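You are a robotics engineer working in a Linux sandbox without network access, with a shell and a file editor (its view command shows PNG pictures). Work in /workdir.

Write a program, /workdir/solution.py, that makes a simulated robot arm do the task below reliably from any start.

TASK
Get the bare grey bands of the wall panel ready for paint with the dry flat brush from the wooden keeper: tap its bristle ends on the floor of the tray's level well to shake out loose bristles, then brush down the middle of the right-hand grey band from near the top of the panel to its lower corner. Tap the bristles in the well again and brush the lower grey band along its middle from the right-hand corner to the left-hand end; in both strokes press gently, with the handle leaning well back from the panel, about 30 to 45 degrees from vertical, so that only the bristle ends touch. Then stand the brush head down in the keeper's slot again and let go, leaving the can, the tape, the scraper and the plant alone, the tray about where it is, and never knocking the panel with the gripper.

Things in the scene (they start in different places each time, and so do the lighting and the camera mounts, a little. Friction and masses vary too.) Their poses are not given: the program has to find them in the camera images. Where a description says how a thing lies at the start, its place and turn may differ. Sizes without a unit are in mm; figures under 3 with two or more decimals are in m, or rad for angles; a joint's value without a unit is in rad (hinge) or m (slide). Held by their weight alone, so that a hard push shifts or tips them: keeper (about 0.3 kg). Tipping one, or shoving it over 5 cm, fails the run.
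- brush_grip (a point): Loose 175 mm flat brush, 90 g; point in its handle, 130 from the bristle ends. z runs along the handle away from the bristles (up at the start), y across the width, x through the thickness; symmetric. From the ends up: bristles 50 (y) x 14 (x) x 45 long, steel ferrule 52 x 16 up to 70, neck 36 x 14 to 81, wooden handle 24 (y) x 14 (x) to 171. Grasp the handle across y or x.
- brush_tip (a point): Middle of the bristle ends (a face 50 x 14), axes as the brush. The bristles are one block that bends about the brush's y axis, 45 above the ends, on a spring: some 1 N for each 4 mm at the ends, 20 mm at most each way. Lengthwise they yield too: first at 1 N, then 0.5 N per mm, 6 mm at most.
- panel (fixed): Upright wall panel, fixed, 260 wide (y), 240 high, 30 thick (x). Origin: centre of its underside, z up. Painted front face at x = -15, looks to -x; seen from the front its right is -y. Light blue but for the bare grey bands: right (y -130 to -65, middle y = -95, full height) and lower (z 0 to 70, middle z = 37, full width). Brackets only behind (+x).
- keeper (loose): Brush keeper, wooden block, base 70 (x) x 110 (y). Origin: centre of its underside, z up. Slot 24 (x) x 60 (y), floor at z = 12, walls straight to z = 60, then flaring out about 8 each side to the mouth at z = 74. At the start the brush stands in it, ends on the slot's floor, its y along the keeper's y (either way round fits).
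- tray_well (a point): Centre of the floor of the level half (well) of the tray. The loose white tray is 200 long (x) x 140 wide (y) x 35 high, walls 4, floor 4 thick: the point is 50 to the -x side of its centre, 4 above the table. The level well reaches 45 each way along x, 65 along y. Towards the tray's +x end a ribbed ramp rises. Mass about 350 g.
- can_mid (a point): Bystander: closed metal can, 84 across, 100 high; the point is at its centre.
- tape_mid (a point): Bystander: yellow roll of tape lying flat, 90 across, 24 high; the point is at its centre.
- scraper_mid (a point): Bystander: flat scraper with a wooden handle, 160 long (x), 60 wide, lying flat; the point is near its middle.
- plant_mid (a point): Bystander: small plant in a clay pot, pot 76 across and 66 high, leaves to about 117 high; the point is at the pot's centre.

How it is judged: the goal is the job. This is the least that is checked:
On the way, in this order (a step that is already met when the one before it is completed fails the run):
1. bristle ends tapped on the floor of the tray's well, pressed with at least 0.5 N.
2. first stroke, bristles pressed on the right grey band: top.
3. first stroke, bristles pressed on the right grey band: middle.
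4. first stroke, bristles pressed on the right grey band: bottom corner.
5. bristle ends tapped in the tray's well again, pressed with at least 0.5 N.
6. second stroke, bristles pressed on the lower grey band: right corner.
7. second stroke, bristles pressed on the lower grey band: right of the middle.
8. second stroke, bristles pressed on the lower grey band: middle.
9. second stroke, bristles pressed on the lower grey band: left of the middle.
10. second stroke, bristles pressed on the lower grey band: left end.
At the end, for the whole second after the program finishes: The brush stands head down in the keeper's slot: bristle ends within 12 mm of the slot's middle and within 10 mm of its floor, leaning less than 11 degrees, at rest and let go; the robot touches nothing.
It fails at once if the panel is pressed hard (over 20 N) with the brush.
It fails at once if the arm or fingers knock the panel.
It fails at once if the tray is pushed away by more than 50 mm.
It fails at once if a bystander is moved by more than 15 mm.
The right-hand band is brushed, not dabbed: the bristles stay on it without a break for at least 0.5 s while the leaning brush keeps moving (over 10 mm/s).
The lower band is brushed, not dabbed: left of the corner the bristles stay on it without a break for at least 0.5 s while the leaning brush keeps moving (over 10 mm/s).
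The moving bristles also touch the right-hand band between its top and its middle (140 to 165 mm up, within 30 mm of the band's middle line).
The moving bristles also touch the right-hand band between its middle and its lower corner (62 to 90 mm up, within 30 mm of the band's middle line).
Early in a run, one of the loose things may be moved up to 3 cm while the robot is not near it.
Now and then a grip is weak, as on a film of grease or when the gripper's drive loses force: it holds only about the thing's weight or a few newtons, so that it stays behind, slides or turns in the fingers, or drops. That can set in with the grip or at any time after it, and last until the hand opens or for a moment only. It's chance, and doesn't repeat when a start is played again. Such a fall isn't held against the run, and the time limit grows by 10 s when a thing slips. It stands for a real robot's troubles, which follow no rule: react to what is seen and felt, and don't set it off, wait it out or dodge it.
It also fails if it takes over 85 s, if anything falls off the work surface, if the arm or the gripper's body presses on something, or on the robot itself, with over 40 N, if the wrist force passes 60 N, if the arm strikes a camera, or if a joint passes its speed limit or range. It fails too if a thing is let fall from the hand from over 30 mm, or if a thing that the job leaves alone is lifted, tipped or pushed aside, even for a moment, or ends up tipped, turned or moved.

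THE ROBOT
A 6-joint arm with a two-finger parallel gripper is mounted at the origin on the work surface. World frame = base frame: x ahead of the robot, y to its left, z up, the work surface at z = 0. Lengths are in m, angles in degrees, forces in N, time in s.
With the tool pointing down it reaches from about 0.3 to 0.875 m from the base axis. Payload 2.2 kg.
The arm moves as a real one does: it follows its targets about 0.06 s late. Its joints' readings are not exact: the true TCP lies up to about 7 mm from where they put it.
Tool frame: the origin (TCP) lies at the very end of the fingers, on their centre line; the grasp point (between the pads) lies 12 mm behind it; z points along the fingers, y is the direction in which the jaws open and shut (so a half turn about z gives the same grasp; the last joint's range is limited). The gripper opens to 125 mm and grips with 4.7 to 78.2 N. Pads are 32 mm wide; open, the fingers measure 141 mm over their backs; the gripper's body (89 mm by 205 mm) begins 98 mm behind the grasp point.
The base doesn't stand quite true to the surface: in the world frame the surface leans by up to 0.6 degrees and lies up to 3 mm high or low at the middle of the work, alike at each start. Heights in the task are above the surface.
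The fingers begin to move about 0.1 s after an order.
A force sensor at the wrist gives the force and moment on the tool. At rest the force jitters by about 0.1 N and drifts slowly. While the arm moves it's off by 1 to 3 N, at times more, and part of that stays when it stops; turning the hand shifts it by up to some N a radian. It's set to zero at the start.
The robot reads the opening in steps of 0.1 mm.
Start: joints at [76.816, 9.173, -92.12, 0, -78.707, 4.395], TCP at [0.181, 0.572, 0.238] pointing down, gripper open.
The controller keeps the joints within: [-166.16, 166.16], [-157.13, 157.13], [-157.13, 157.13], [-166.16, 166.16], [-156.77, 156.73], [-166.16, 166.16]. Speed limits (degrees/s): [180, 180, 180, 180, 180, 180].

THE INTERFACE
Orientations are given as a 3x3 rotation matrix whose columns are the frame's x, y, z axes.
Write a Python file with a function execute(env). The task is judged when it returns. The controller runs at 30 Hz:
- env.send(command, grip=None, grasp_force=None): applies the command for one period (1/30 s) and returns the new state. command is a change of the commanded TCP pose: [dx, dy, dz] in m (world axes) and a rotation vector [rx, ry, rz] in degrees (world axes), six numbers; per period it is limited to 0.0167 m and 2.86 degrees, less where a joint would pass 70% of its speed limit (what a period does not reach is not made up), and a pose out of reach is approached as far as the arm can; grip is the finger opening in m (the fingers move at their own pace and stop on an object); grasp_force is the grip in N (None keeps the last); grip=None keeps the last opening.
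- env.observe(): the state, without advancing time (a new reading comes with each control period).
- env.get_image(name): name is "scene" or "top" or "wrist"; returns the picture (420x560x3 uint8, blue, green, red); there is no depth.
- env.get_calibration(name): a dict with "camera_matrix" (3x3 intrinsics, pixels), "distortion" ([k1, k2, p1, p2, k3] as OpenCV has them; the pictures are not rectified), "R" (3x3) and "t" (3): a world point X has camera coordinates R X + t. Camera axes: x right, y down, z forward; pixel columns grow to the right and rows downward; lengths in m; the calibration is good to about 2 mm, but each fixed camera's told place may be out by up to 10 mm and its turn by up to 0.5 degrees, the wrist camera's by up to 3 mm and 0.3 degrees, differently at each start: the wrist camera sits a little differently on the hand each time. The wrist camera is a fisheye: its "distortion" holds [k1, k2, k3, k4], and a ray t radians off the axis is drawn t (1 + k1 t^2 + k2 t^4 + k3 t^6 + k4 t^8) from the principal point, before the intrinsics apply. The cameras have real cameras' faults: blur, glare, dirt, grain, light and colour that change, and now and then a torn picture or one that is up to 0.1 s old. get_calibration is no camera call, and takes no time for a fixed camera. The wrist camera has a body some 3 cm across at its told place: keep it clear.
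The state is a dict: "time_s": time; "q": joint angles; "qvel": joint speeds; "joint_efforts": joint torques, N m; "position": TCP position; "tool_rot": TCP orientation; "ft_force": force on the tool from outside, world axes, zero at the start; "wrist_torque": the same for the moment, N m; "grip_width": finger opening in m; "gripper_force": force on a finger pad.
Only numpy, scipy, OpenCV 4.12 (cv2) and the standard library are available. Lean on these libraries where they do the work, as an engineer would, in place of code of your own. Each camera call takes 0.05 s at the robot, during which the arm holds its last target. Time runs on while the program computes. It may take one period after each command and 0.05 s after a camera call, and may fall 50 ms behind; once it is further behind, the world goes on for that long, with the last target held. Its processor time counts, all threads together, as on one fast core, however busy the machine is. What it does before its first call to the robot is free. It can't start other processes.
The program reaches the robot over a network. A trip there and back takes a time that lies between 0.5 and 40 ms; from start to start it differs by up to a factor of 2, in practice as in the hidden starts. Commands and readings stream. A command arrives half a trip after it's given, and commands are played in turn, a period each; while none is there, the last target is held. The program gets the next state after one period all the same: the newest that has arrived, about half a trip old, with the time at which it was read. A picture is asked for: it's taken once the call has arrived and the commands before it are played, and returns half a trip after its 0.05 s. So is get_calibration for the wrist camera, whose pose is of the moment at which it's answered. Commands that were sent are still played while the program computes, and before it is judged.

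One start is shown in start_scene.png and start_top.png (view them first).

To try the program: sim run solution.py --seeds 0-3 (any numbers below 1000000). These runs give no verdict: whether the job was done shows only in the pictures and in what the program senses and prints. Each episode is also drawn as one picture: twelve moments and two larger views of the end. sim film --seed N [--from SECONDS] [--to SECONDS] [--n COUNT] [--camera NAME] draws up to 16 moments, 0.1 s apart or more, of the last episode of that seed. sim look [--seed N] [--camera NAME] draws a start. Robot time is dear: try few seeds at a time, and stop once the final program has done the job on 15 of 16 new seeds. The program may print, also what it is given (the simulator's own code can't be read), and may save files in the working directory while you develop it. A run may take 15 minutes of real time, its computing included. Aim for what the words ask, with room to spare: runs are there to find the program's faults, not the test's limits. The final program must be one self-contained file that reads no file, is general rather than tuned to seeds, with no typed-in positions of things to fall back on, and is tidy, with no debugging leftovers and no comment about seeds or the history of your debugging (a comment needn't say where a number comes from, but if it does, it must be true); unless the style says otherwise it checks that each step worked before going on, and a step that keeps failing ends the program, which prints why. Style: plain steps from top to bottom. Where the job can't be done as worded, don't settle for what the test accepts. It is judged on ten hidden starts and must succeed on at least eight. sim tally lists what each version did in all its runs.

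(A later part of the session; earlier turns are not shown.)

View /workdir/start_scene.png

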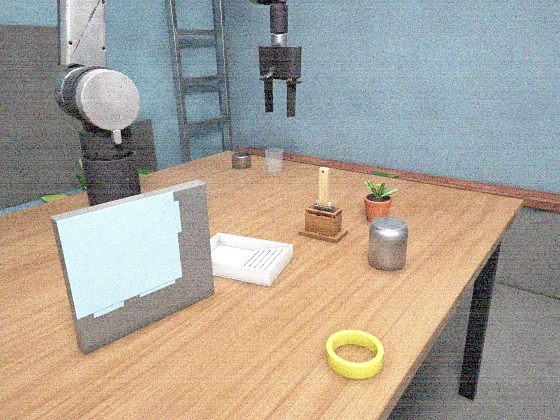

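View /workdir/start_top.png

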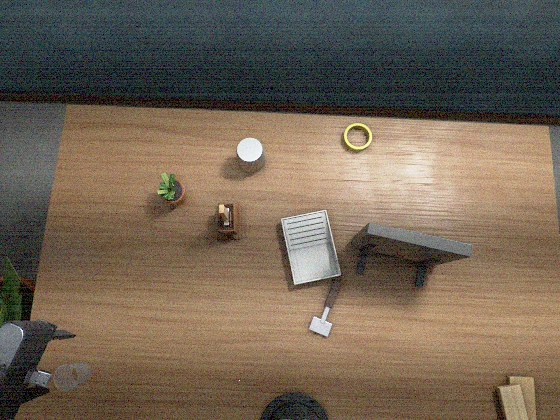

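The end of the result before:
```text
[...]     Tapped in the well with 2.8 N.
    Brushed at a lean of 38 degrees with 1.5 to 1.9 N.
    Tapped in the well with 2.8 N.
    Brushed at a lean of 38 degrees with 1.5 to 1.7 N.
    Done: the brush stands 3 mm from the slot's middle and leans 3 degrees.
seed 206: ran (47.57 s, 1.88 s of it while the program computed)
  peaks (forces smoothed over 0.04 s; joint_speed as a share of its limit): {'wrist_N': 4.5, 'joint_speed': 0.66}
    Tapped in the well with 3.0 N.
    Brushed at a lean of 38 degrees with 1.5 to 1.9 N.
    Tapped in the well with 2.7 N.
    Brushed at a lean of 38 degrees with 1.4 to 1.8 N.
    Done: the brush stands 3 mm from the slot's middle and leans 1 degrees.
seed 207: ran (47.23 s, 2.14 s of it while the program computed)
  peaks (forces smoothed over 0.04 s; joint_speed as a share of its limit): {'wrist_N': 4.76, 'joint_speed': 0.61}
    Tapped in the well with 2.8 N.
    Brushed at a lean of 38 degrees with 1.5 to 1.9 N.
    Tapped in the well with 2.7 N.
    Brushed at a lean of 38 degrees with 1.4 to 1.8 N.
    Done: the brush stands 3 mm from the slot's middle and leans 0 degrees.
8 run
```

```bash
cd /workdir; sim run solution.py --seeds 208-215 | grep -v -e printed -e drawn; sim tally; python3 -c "
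import cv2,glob,numpy as np
ims=[cv2.imread(glob.glob(f'pics/film_*_{s}.png')[0]) for s in range(200,216)]
ims=[cv2.resize(i[675:],(600,225),interpolation=cv2.INTER_AREA) for i in ims]
cv2.imwrite('m.png',np.vstack([np.hstack(ims[i:i+4]) for i in range(0,16,4)]))"; sim film --seed 215 --from 18.5 --to 35 --n 16
```

View /workdir/m.png

View /workdir/pics/part_5_215.png

```text
seed 208: ran (46.43 s, 2.51 s of it while the program computed)
  peaks (forces smoothed over 0.04 s; joint_speed as a share of its limit): {'wrist_N': 4.64, 'joint_speed': 0.63}
    Tapped in the well with 2.8 N.
    Brushed at a lean of 38 degrees with 1.5 to 1.9 N.
    Tapped in the well with 2.7 N.
    Brushed at a lean of 38 degrees with 1.4 to 1.9 N.
    Done: the brush stands 4 mm from the slot's middle and leans 1 degrees.
seed 209: ran (47.42 s, 2.62 s of it while the program computed)
  peaks (forces smoothed over 0.04 s; joint_speed as a share of its limit): {'wrist_N': 4.48, 'joint_speed': 0.66}
    Tapped in the well with 2.5 N.
    Brushed at a lean of 38 degrees with 1.5 to 1.9 N.
    Tapped in the well with 2.4 N.
    Brushed at a lean of 38 degrees with 1.5 to 1.7 N.
    Done: the brush stands 2 mm from the slot's middle and leans 0 degrees.
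seed 210: ran (47.36 s, 2.24 s of it while the program computed)
  peaks (forces smoothed over 0.04 s; joint_speed as a share of its limit): {'wrist_N': 4.59, 'joint_speed': 0.63}
    Tapped in the well with 2.6 N.
    Brushed at a lean of 38 degrees with 1.5 to 1.9 N.
    Tapped in the well with 2.7 N.
    Brushed at a lean of 38 degrees with 1.5 to 1.7 N.
    Done: the brush stands 1 mm from the slot's middle and leans 1 degrees.
seed 211: ran (48.21 s, 2.76 s of it while the program computed)
  peaks (forces smoothed over 0.04 s; joint_speed as a share of its limit): {'wrist_N': 4.76, 'joint_speed': 0.64}
    Tapped in the well with 2.8 N.
    Brushed at a lean of 38 degrees with 1.5 to 1.8 N.
    Tapped in the well with 2.6 N.
    Brushed at a lean of 38 degrees with 1.5 to 1.6 N.
    Done: the brush stands 2 mm from the slot's middle and leans 0 degrees.
seed 212: ran (48.02 s, 2.03 s of it while the program computed)
  peaks (forces smoothed over 0.04 s; joint_speed as a share of its limit): {'wrist_N': 4.56, 'joint_speed': 0.61}
    Tapped in the well with 2.4 N.
    Brushed at a lean of 38 degrees with 1.5 to 1.9 N.
    Tapped in the well with 2.5 N.
    Brushed at a lean of 38 degrees with 1.5 to 1.9 N.
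    Done: the brush stands 1 mm from the slot's middle and leans 1 degrees.
seed 213: ran (47.19 s, 1.91 s of it while the program computed)
  peaks (forces smoothed over 0.04 s; joint_speed as a share of its limit): {'wrist_N': 4.73, 'joint_speed': 0.61}
    Tapped in the well with 2.7 N.
    Brushed at a lean of 38 degrees with 1.5 to 1.9 N.
    Tapped in the well with 2.4 N.
    Brushed at a lean of 38 degrees with 1.5 to 1.8 N.
    Done: the brush stands 1 mm from the slot's middle and leans 1 degrees.
seed 214: ran (47.51 s, 2.3 s of it while the program computed)
  peaks (forces smoothed over 0.04 s; joint_speed as a share of its limit): {'wrist_N': 4.72, 'joint_speed': 0.61}
    Tapped in the well with 2.5 N.
    Brushed at a lean of 38 degrees with 1.5 to 1.9 N.
    Tapped in the well with 2.6 N.
    Brushed at a lean of 38 degrees with 1.4 to 1.7 N.
    Done: the brush stands 2 mm from the slot's middle and leans 0 degrees.
seed 215: ran (48.14 s, 2.08 s of it while the program computed)
  peaks (forces smoothed over 0.04 s; joint_speed as a share of its limit): {'wrist_N': 4.59, 'joint_speed': 0.63}
    Tapped in the well with 2.7 N.
    Brushed at a lean of 38 degrees with 1.5 to 1.9 N.
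    Tapped in the well with 2.4 N.
    Brushed at a lean of 38 degrees with 1.4 to 1.6 N.
    Done: the brush stands 2 mm from the slot's middle and leans 0 degrees.
8 run
version 1, probe.py: 1 runs, on seeds 0; peak wrist force 2 N, highest fall 0 mm, largest shift of a thing to be left alone 0 mm
version 2, probe2.py: 14 runs, on seeds 0-13; peak wrist force 0 N, highest fall 0 mm, largest shift of a thing to be left alone 0 mm
version 3, dev.py: 2 runs, on seeds 4,6; peak wrist force 5 N, highest fall 0 mm, largest shift of a thing to be left alone 0 mm
version 4, dev.py: 3 runs, on seeds 0,3,13; peak wrist force 4 N, highest fall 0 mm, largest shift of a thing to be left alone 0 mm
version 5, dev.py: 4 runs, on seeds 1-2,11,13; peak wrist force 5 N, highest fall 0 mm, largest shift of a thing to be left alone 0 mm
version 6, dev.py: 4 runs, on seeds 5,7-9; peak wrist force 9 N, highest fall 130 mm, largest shift of a thing to be left alone 0 mm
version 7, dev.py: 8 runs, on seeds 20-27; peak wrist force 4 N, highest fall 0 mm, largest shift of a thing to be left alone 0 mm
version 8, dev.py: 5 runs, on seeds 6,8,10,12,26; peak wrist force 14 N, highest fall 115 mm, largest shift of a thing to be left alone 9 mm
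version 9, dev.py: 5 runs, on seeds 0-4; peak wrist force 7 N, highest fall 207 mm, largest shift of a thing to be left alone 0 mm
version 10, solution.py: 8 runs, on seeds 100-107; peak wrist force 5 N, highest fall 0 mm, largest shift of a thing to be left alone 0 mm
version 11, solution.py as it stands: 16 runs, on seeds 200-215; peak wrist force 5 N, highest fall 0 mm, largest shift of a thing to be left alone 9 mm
picture: /workdir/pics/part_5_215.png
```

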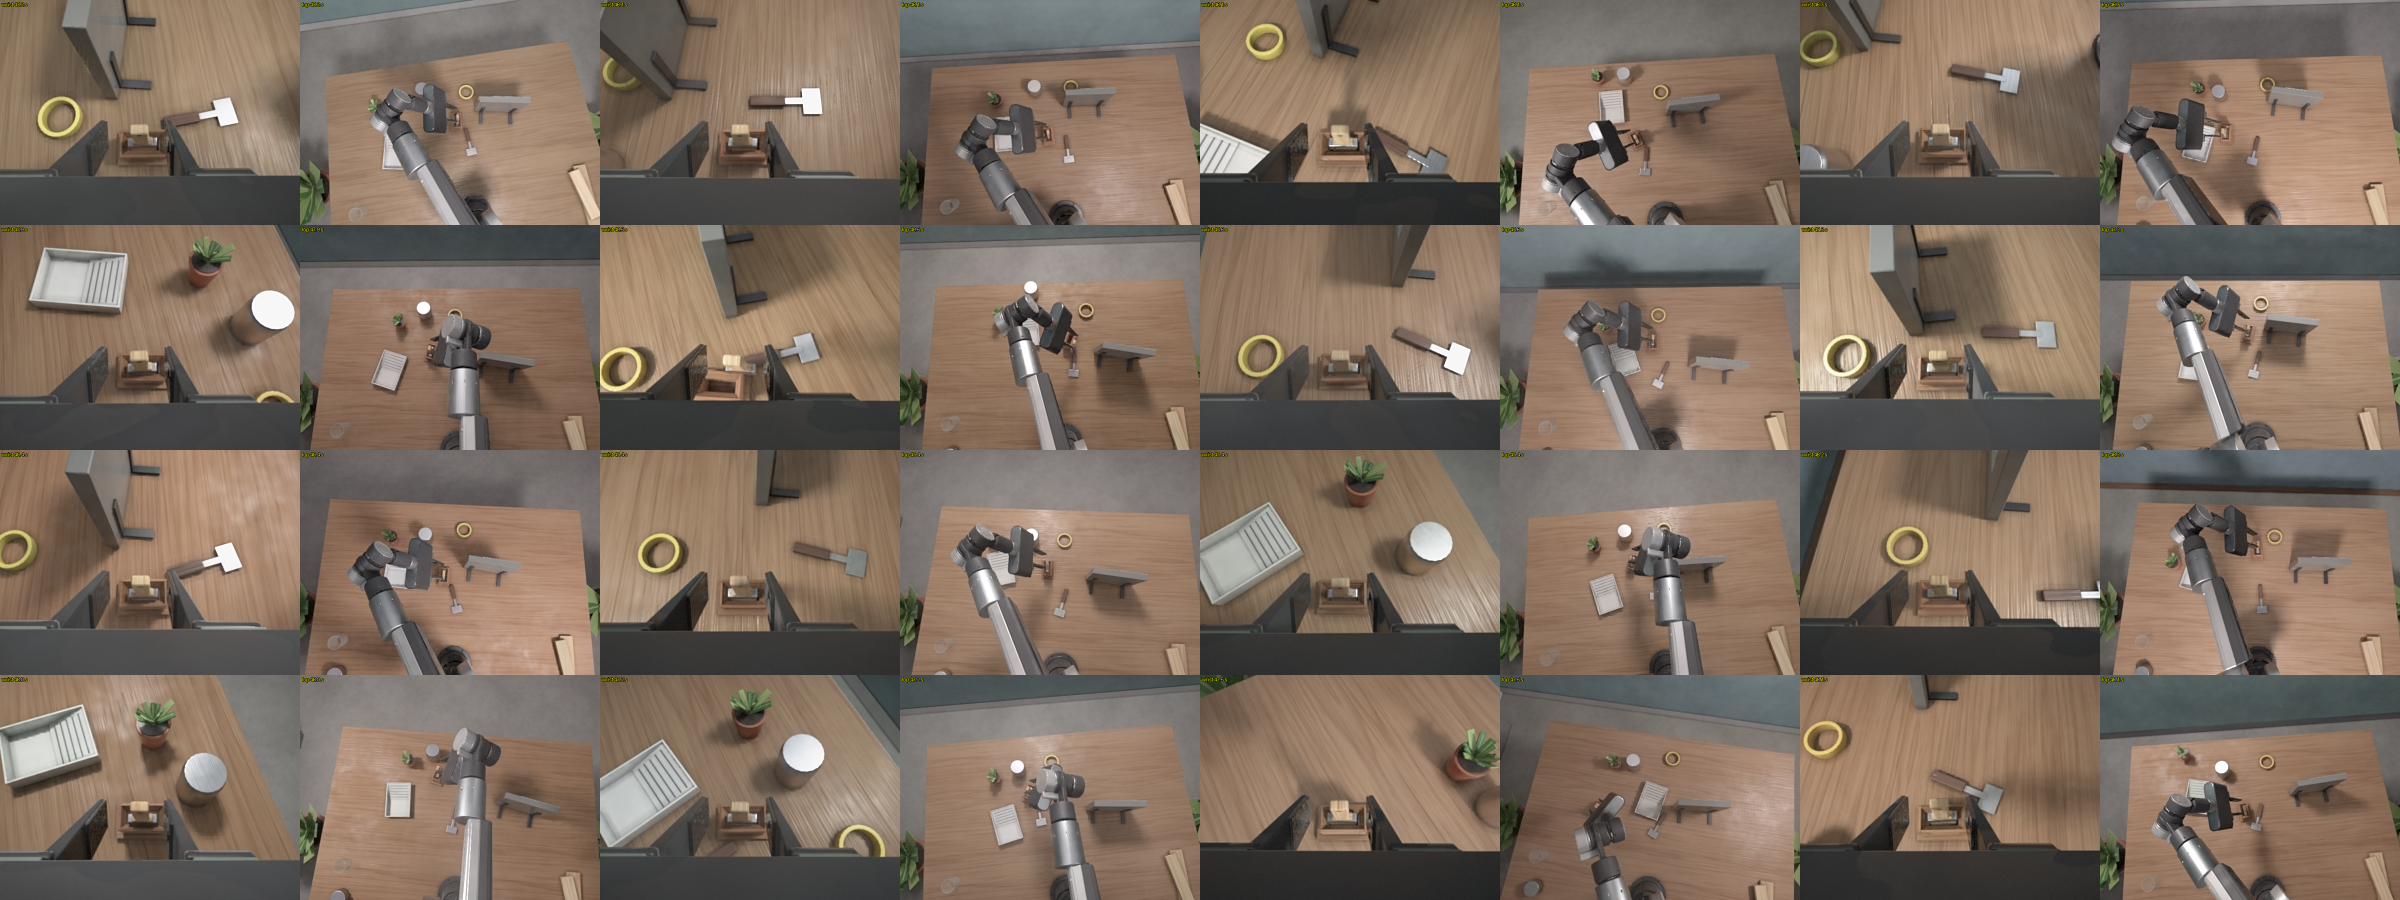

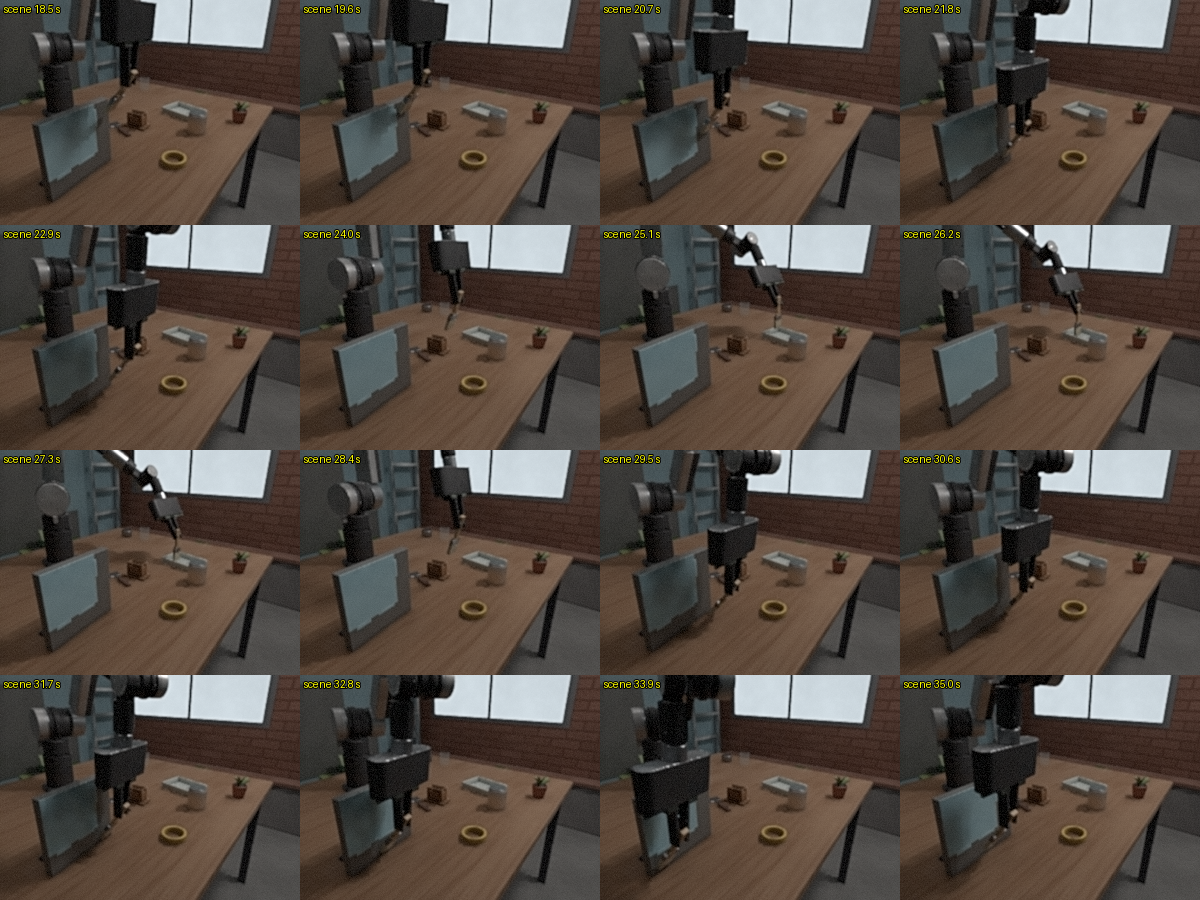

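```bash
cd /workdir; cp pics/film_*_205.png a.png; sim film --seed 205 --from 38 --to 46 --n 12 --camera wrist;  sim film --seed 201 --from 21 --to 33 --n 16; sim film --seed 203 --from 21 --to 33 --n 16
```

View /workdir/a.png

View /workdir/pics/part_6_205.png

View /workdir/pics/part_7_201.png

View /workdir/pics/part_8_203.png

```text
picture: /workdir/pics/part_6_205.png
picture: /workdir/pics/part_7_201.png
picture: /workdir/pics/part_8_203.png
```

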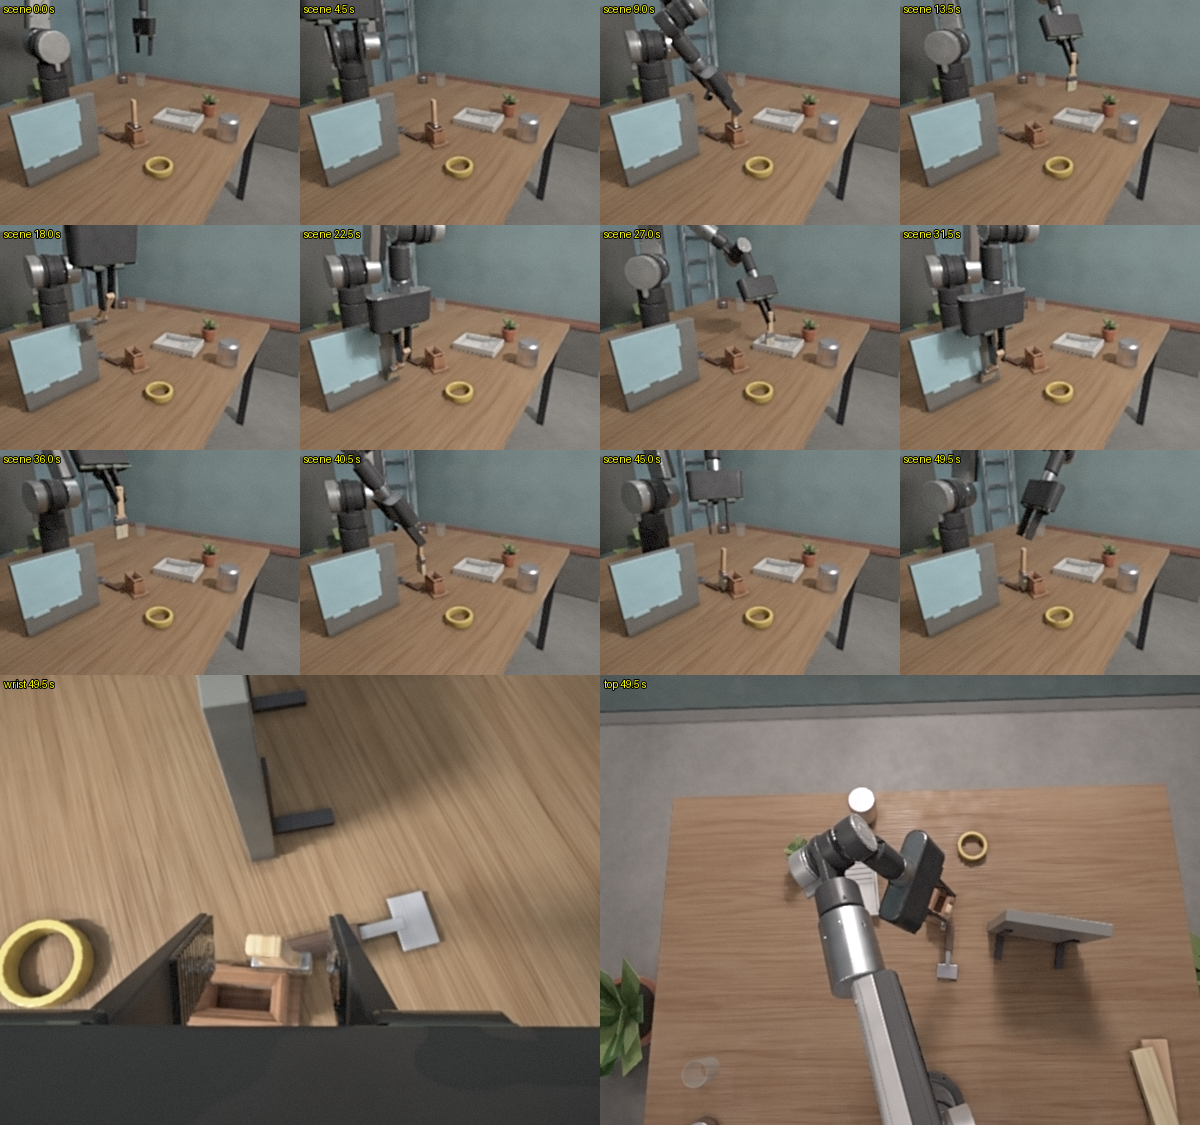

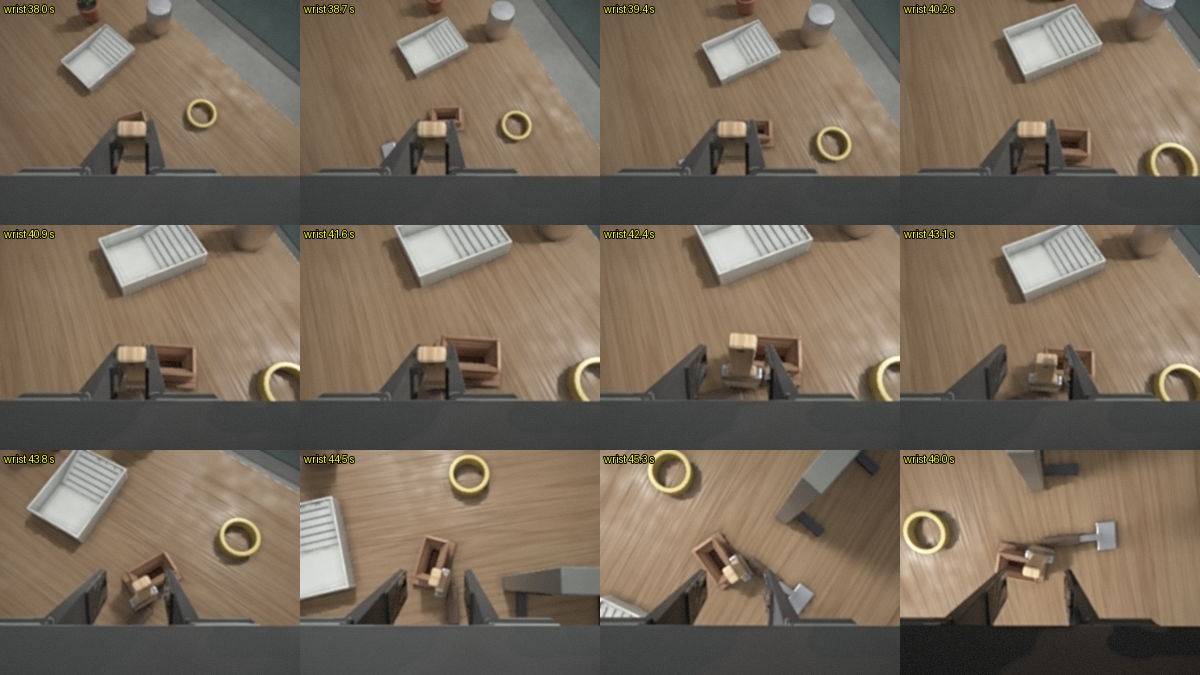

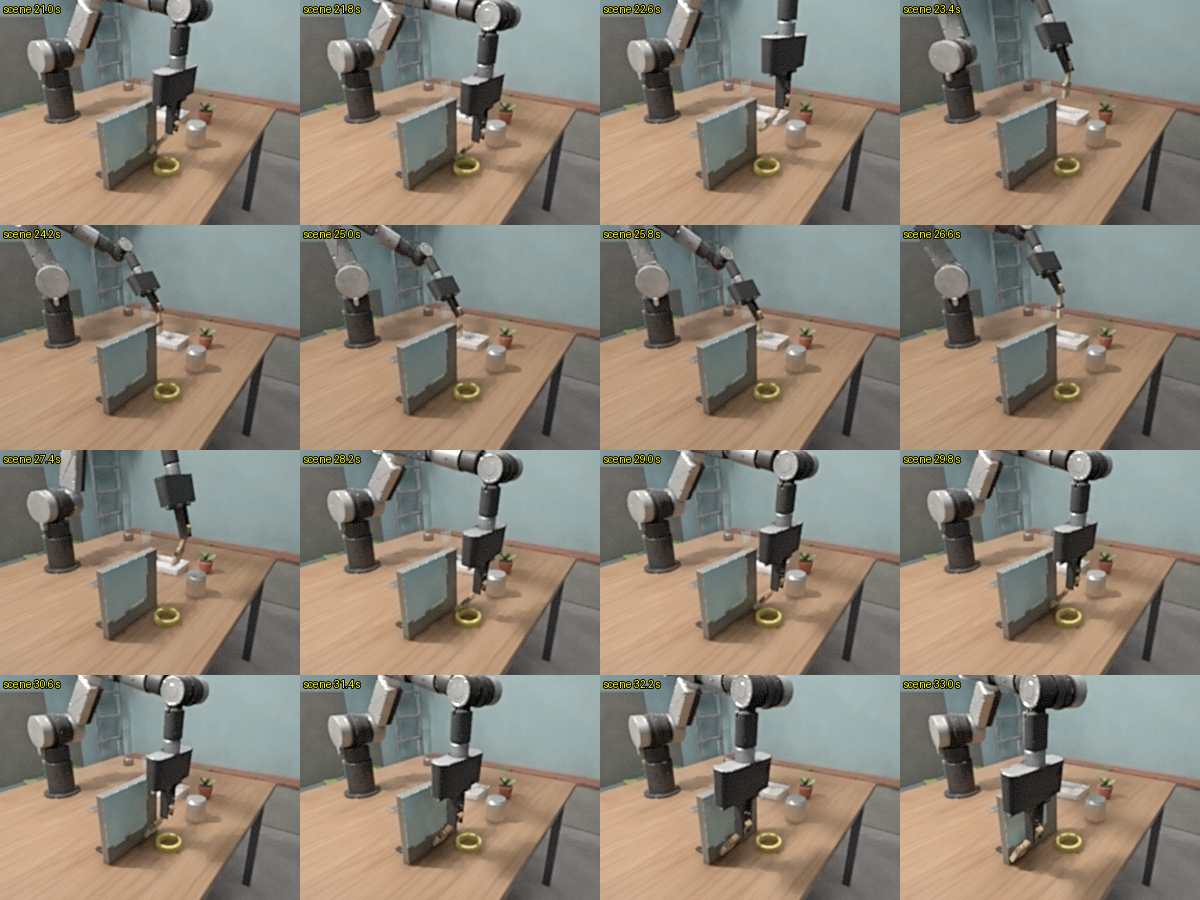

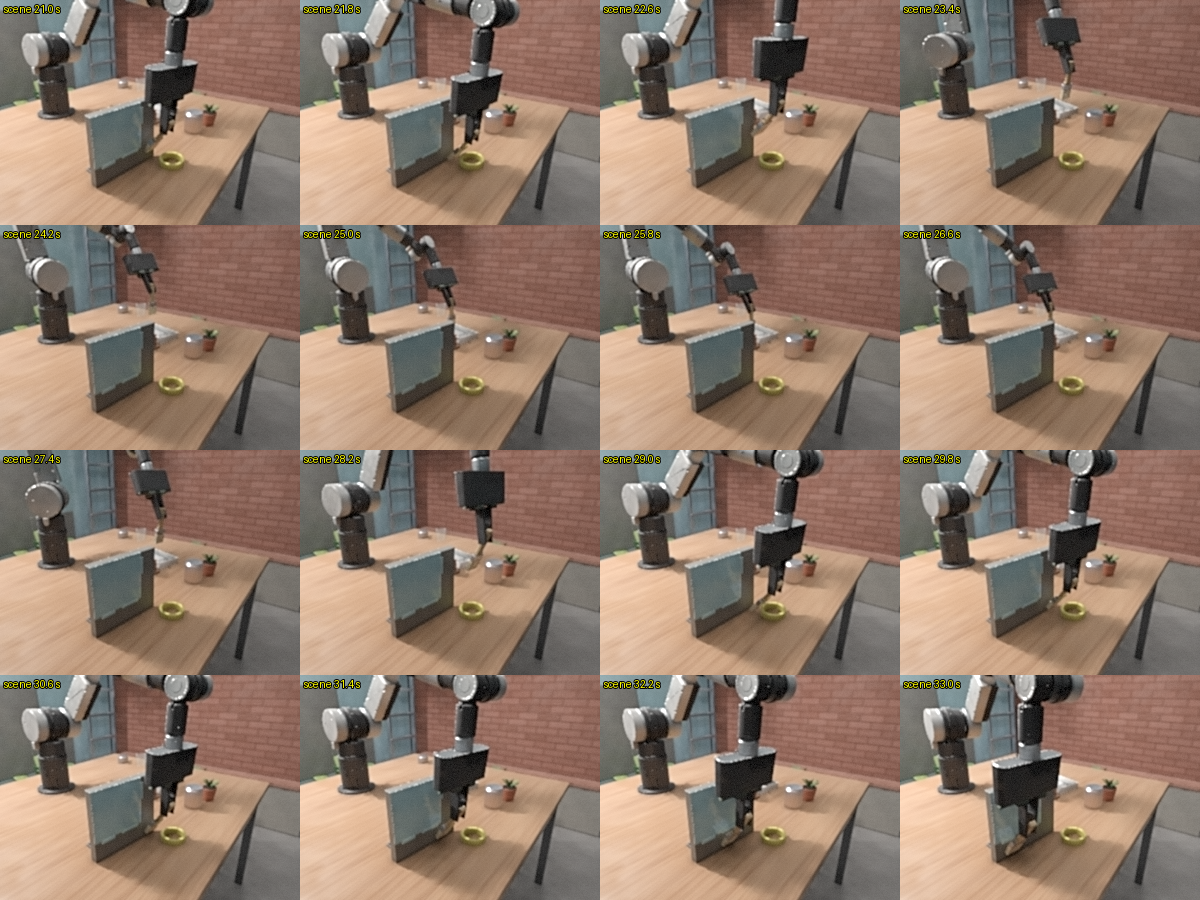

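```bash
cd /workdir; for s in 201 203 205; do sim film --seed $s --from 12 --to 45.5 --n 2 --camera top; done; python3 -c "
import cv2,glob,numpy as np
o=[]
for f in ['part_9_201','part_10_203','part_11_205']:
    im=cv2.imread(f'pics/{f}.png'); print(im.shape); w=im.shape[1]//2 if im.shape[1]/im.shape[0]<3 else im.shape[1]//3
    a,b=im[:,:w],im[:,w:2*w]; o.append(np.hstack([a,b,np.clip(cv2.absdiff(a,b)*3.,0,255).astype(np.uint8)]))
cv2.imwrite('m.png',np.vstack(o))"
```

View /workdir/m.png

```text
picture: /workdir/pics/part_9_201.png
picture: /workdir/pics/part_10_203.png
picture: /workdir/pics/part_11_205.png
(450, 1200, 3)
(450, 1200, 3)
(450, 1200, 3)
```

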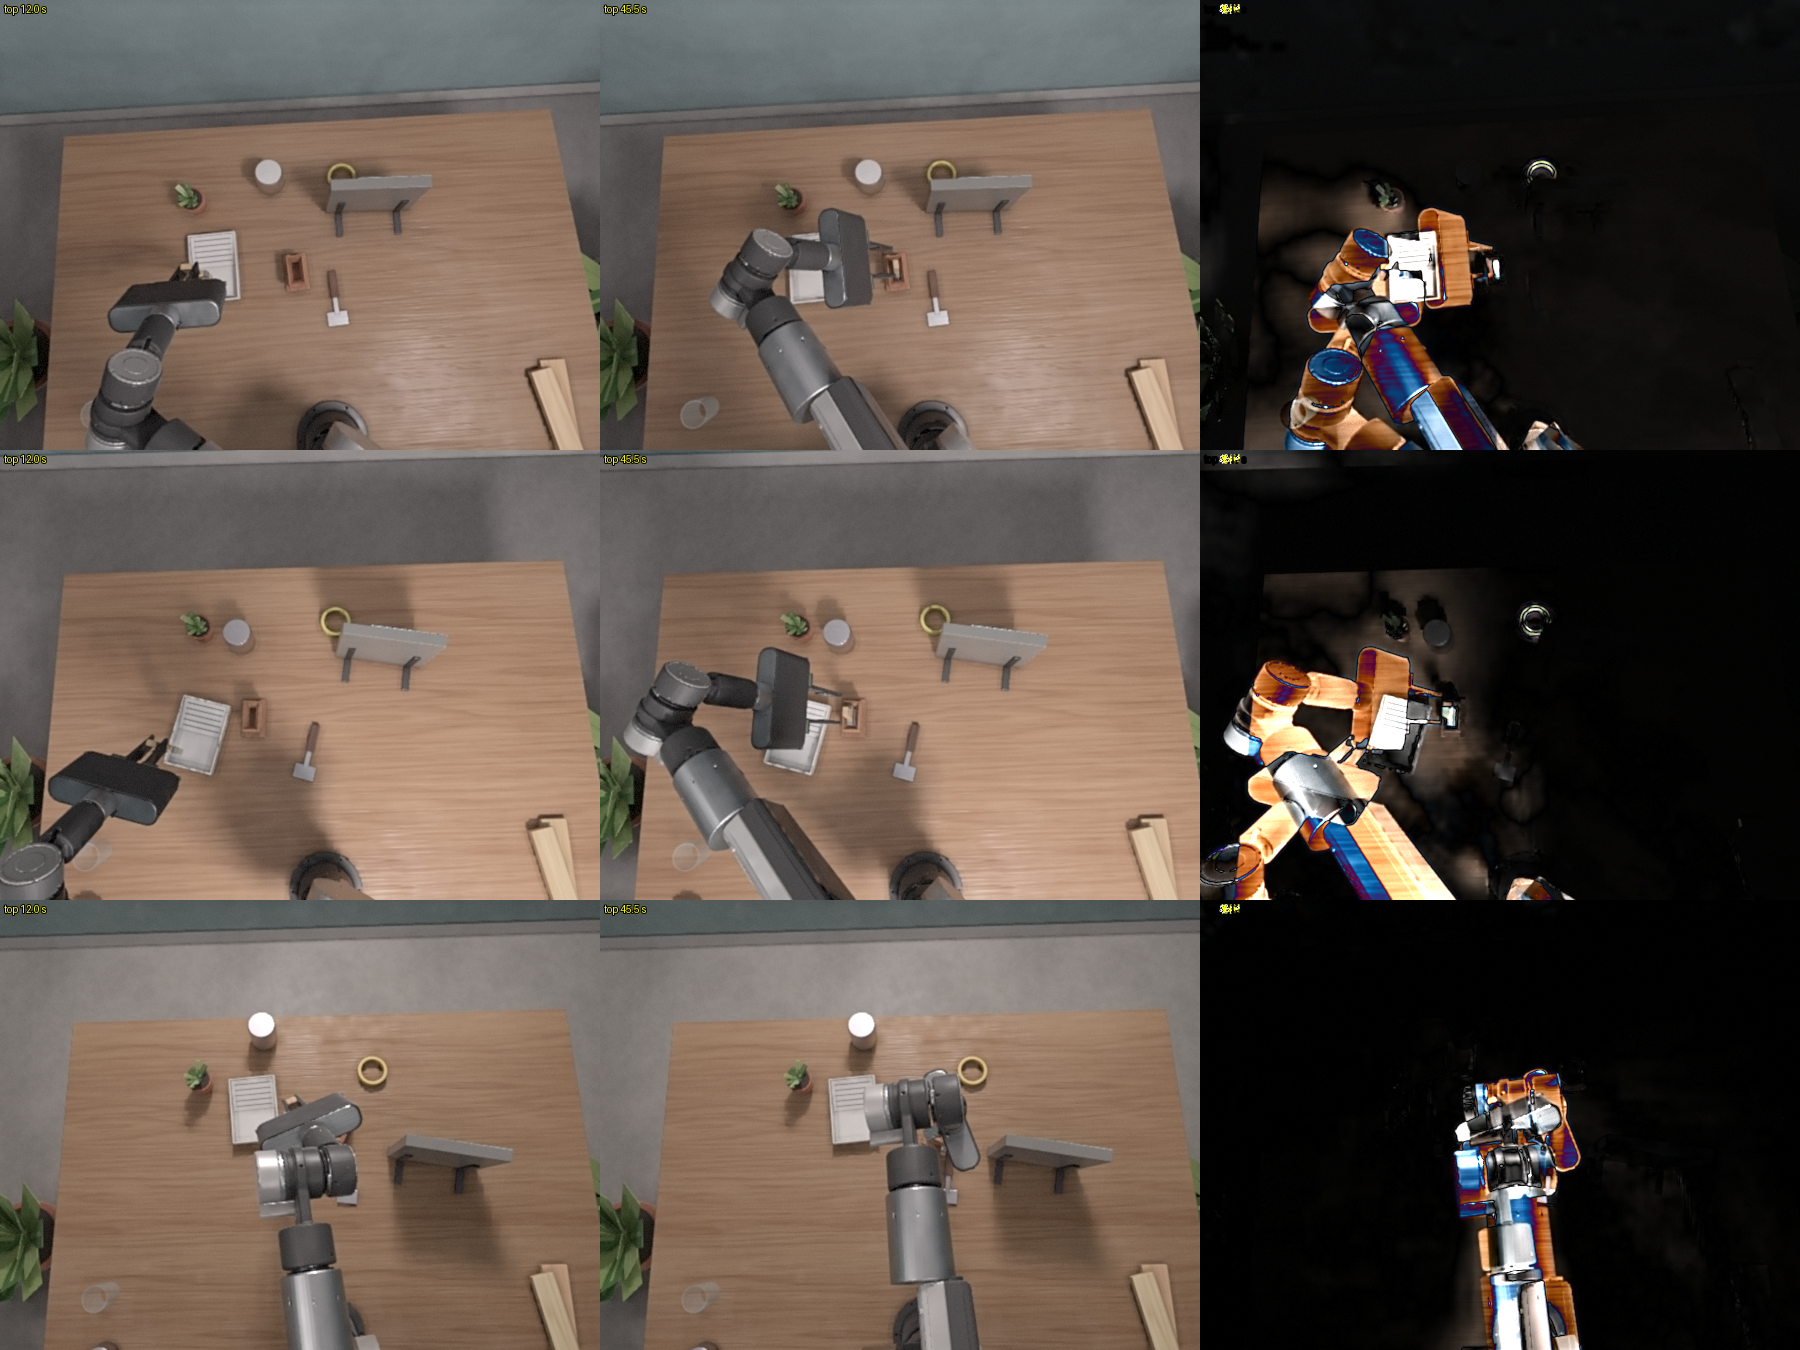

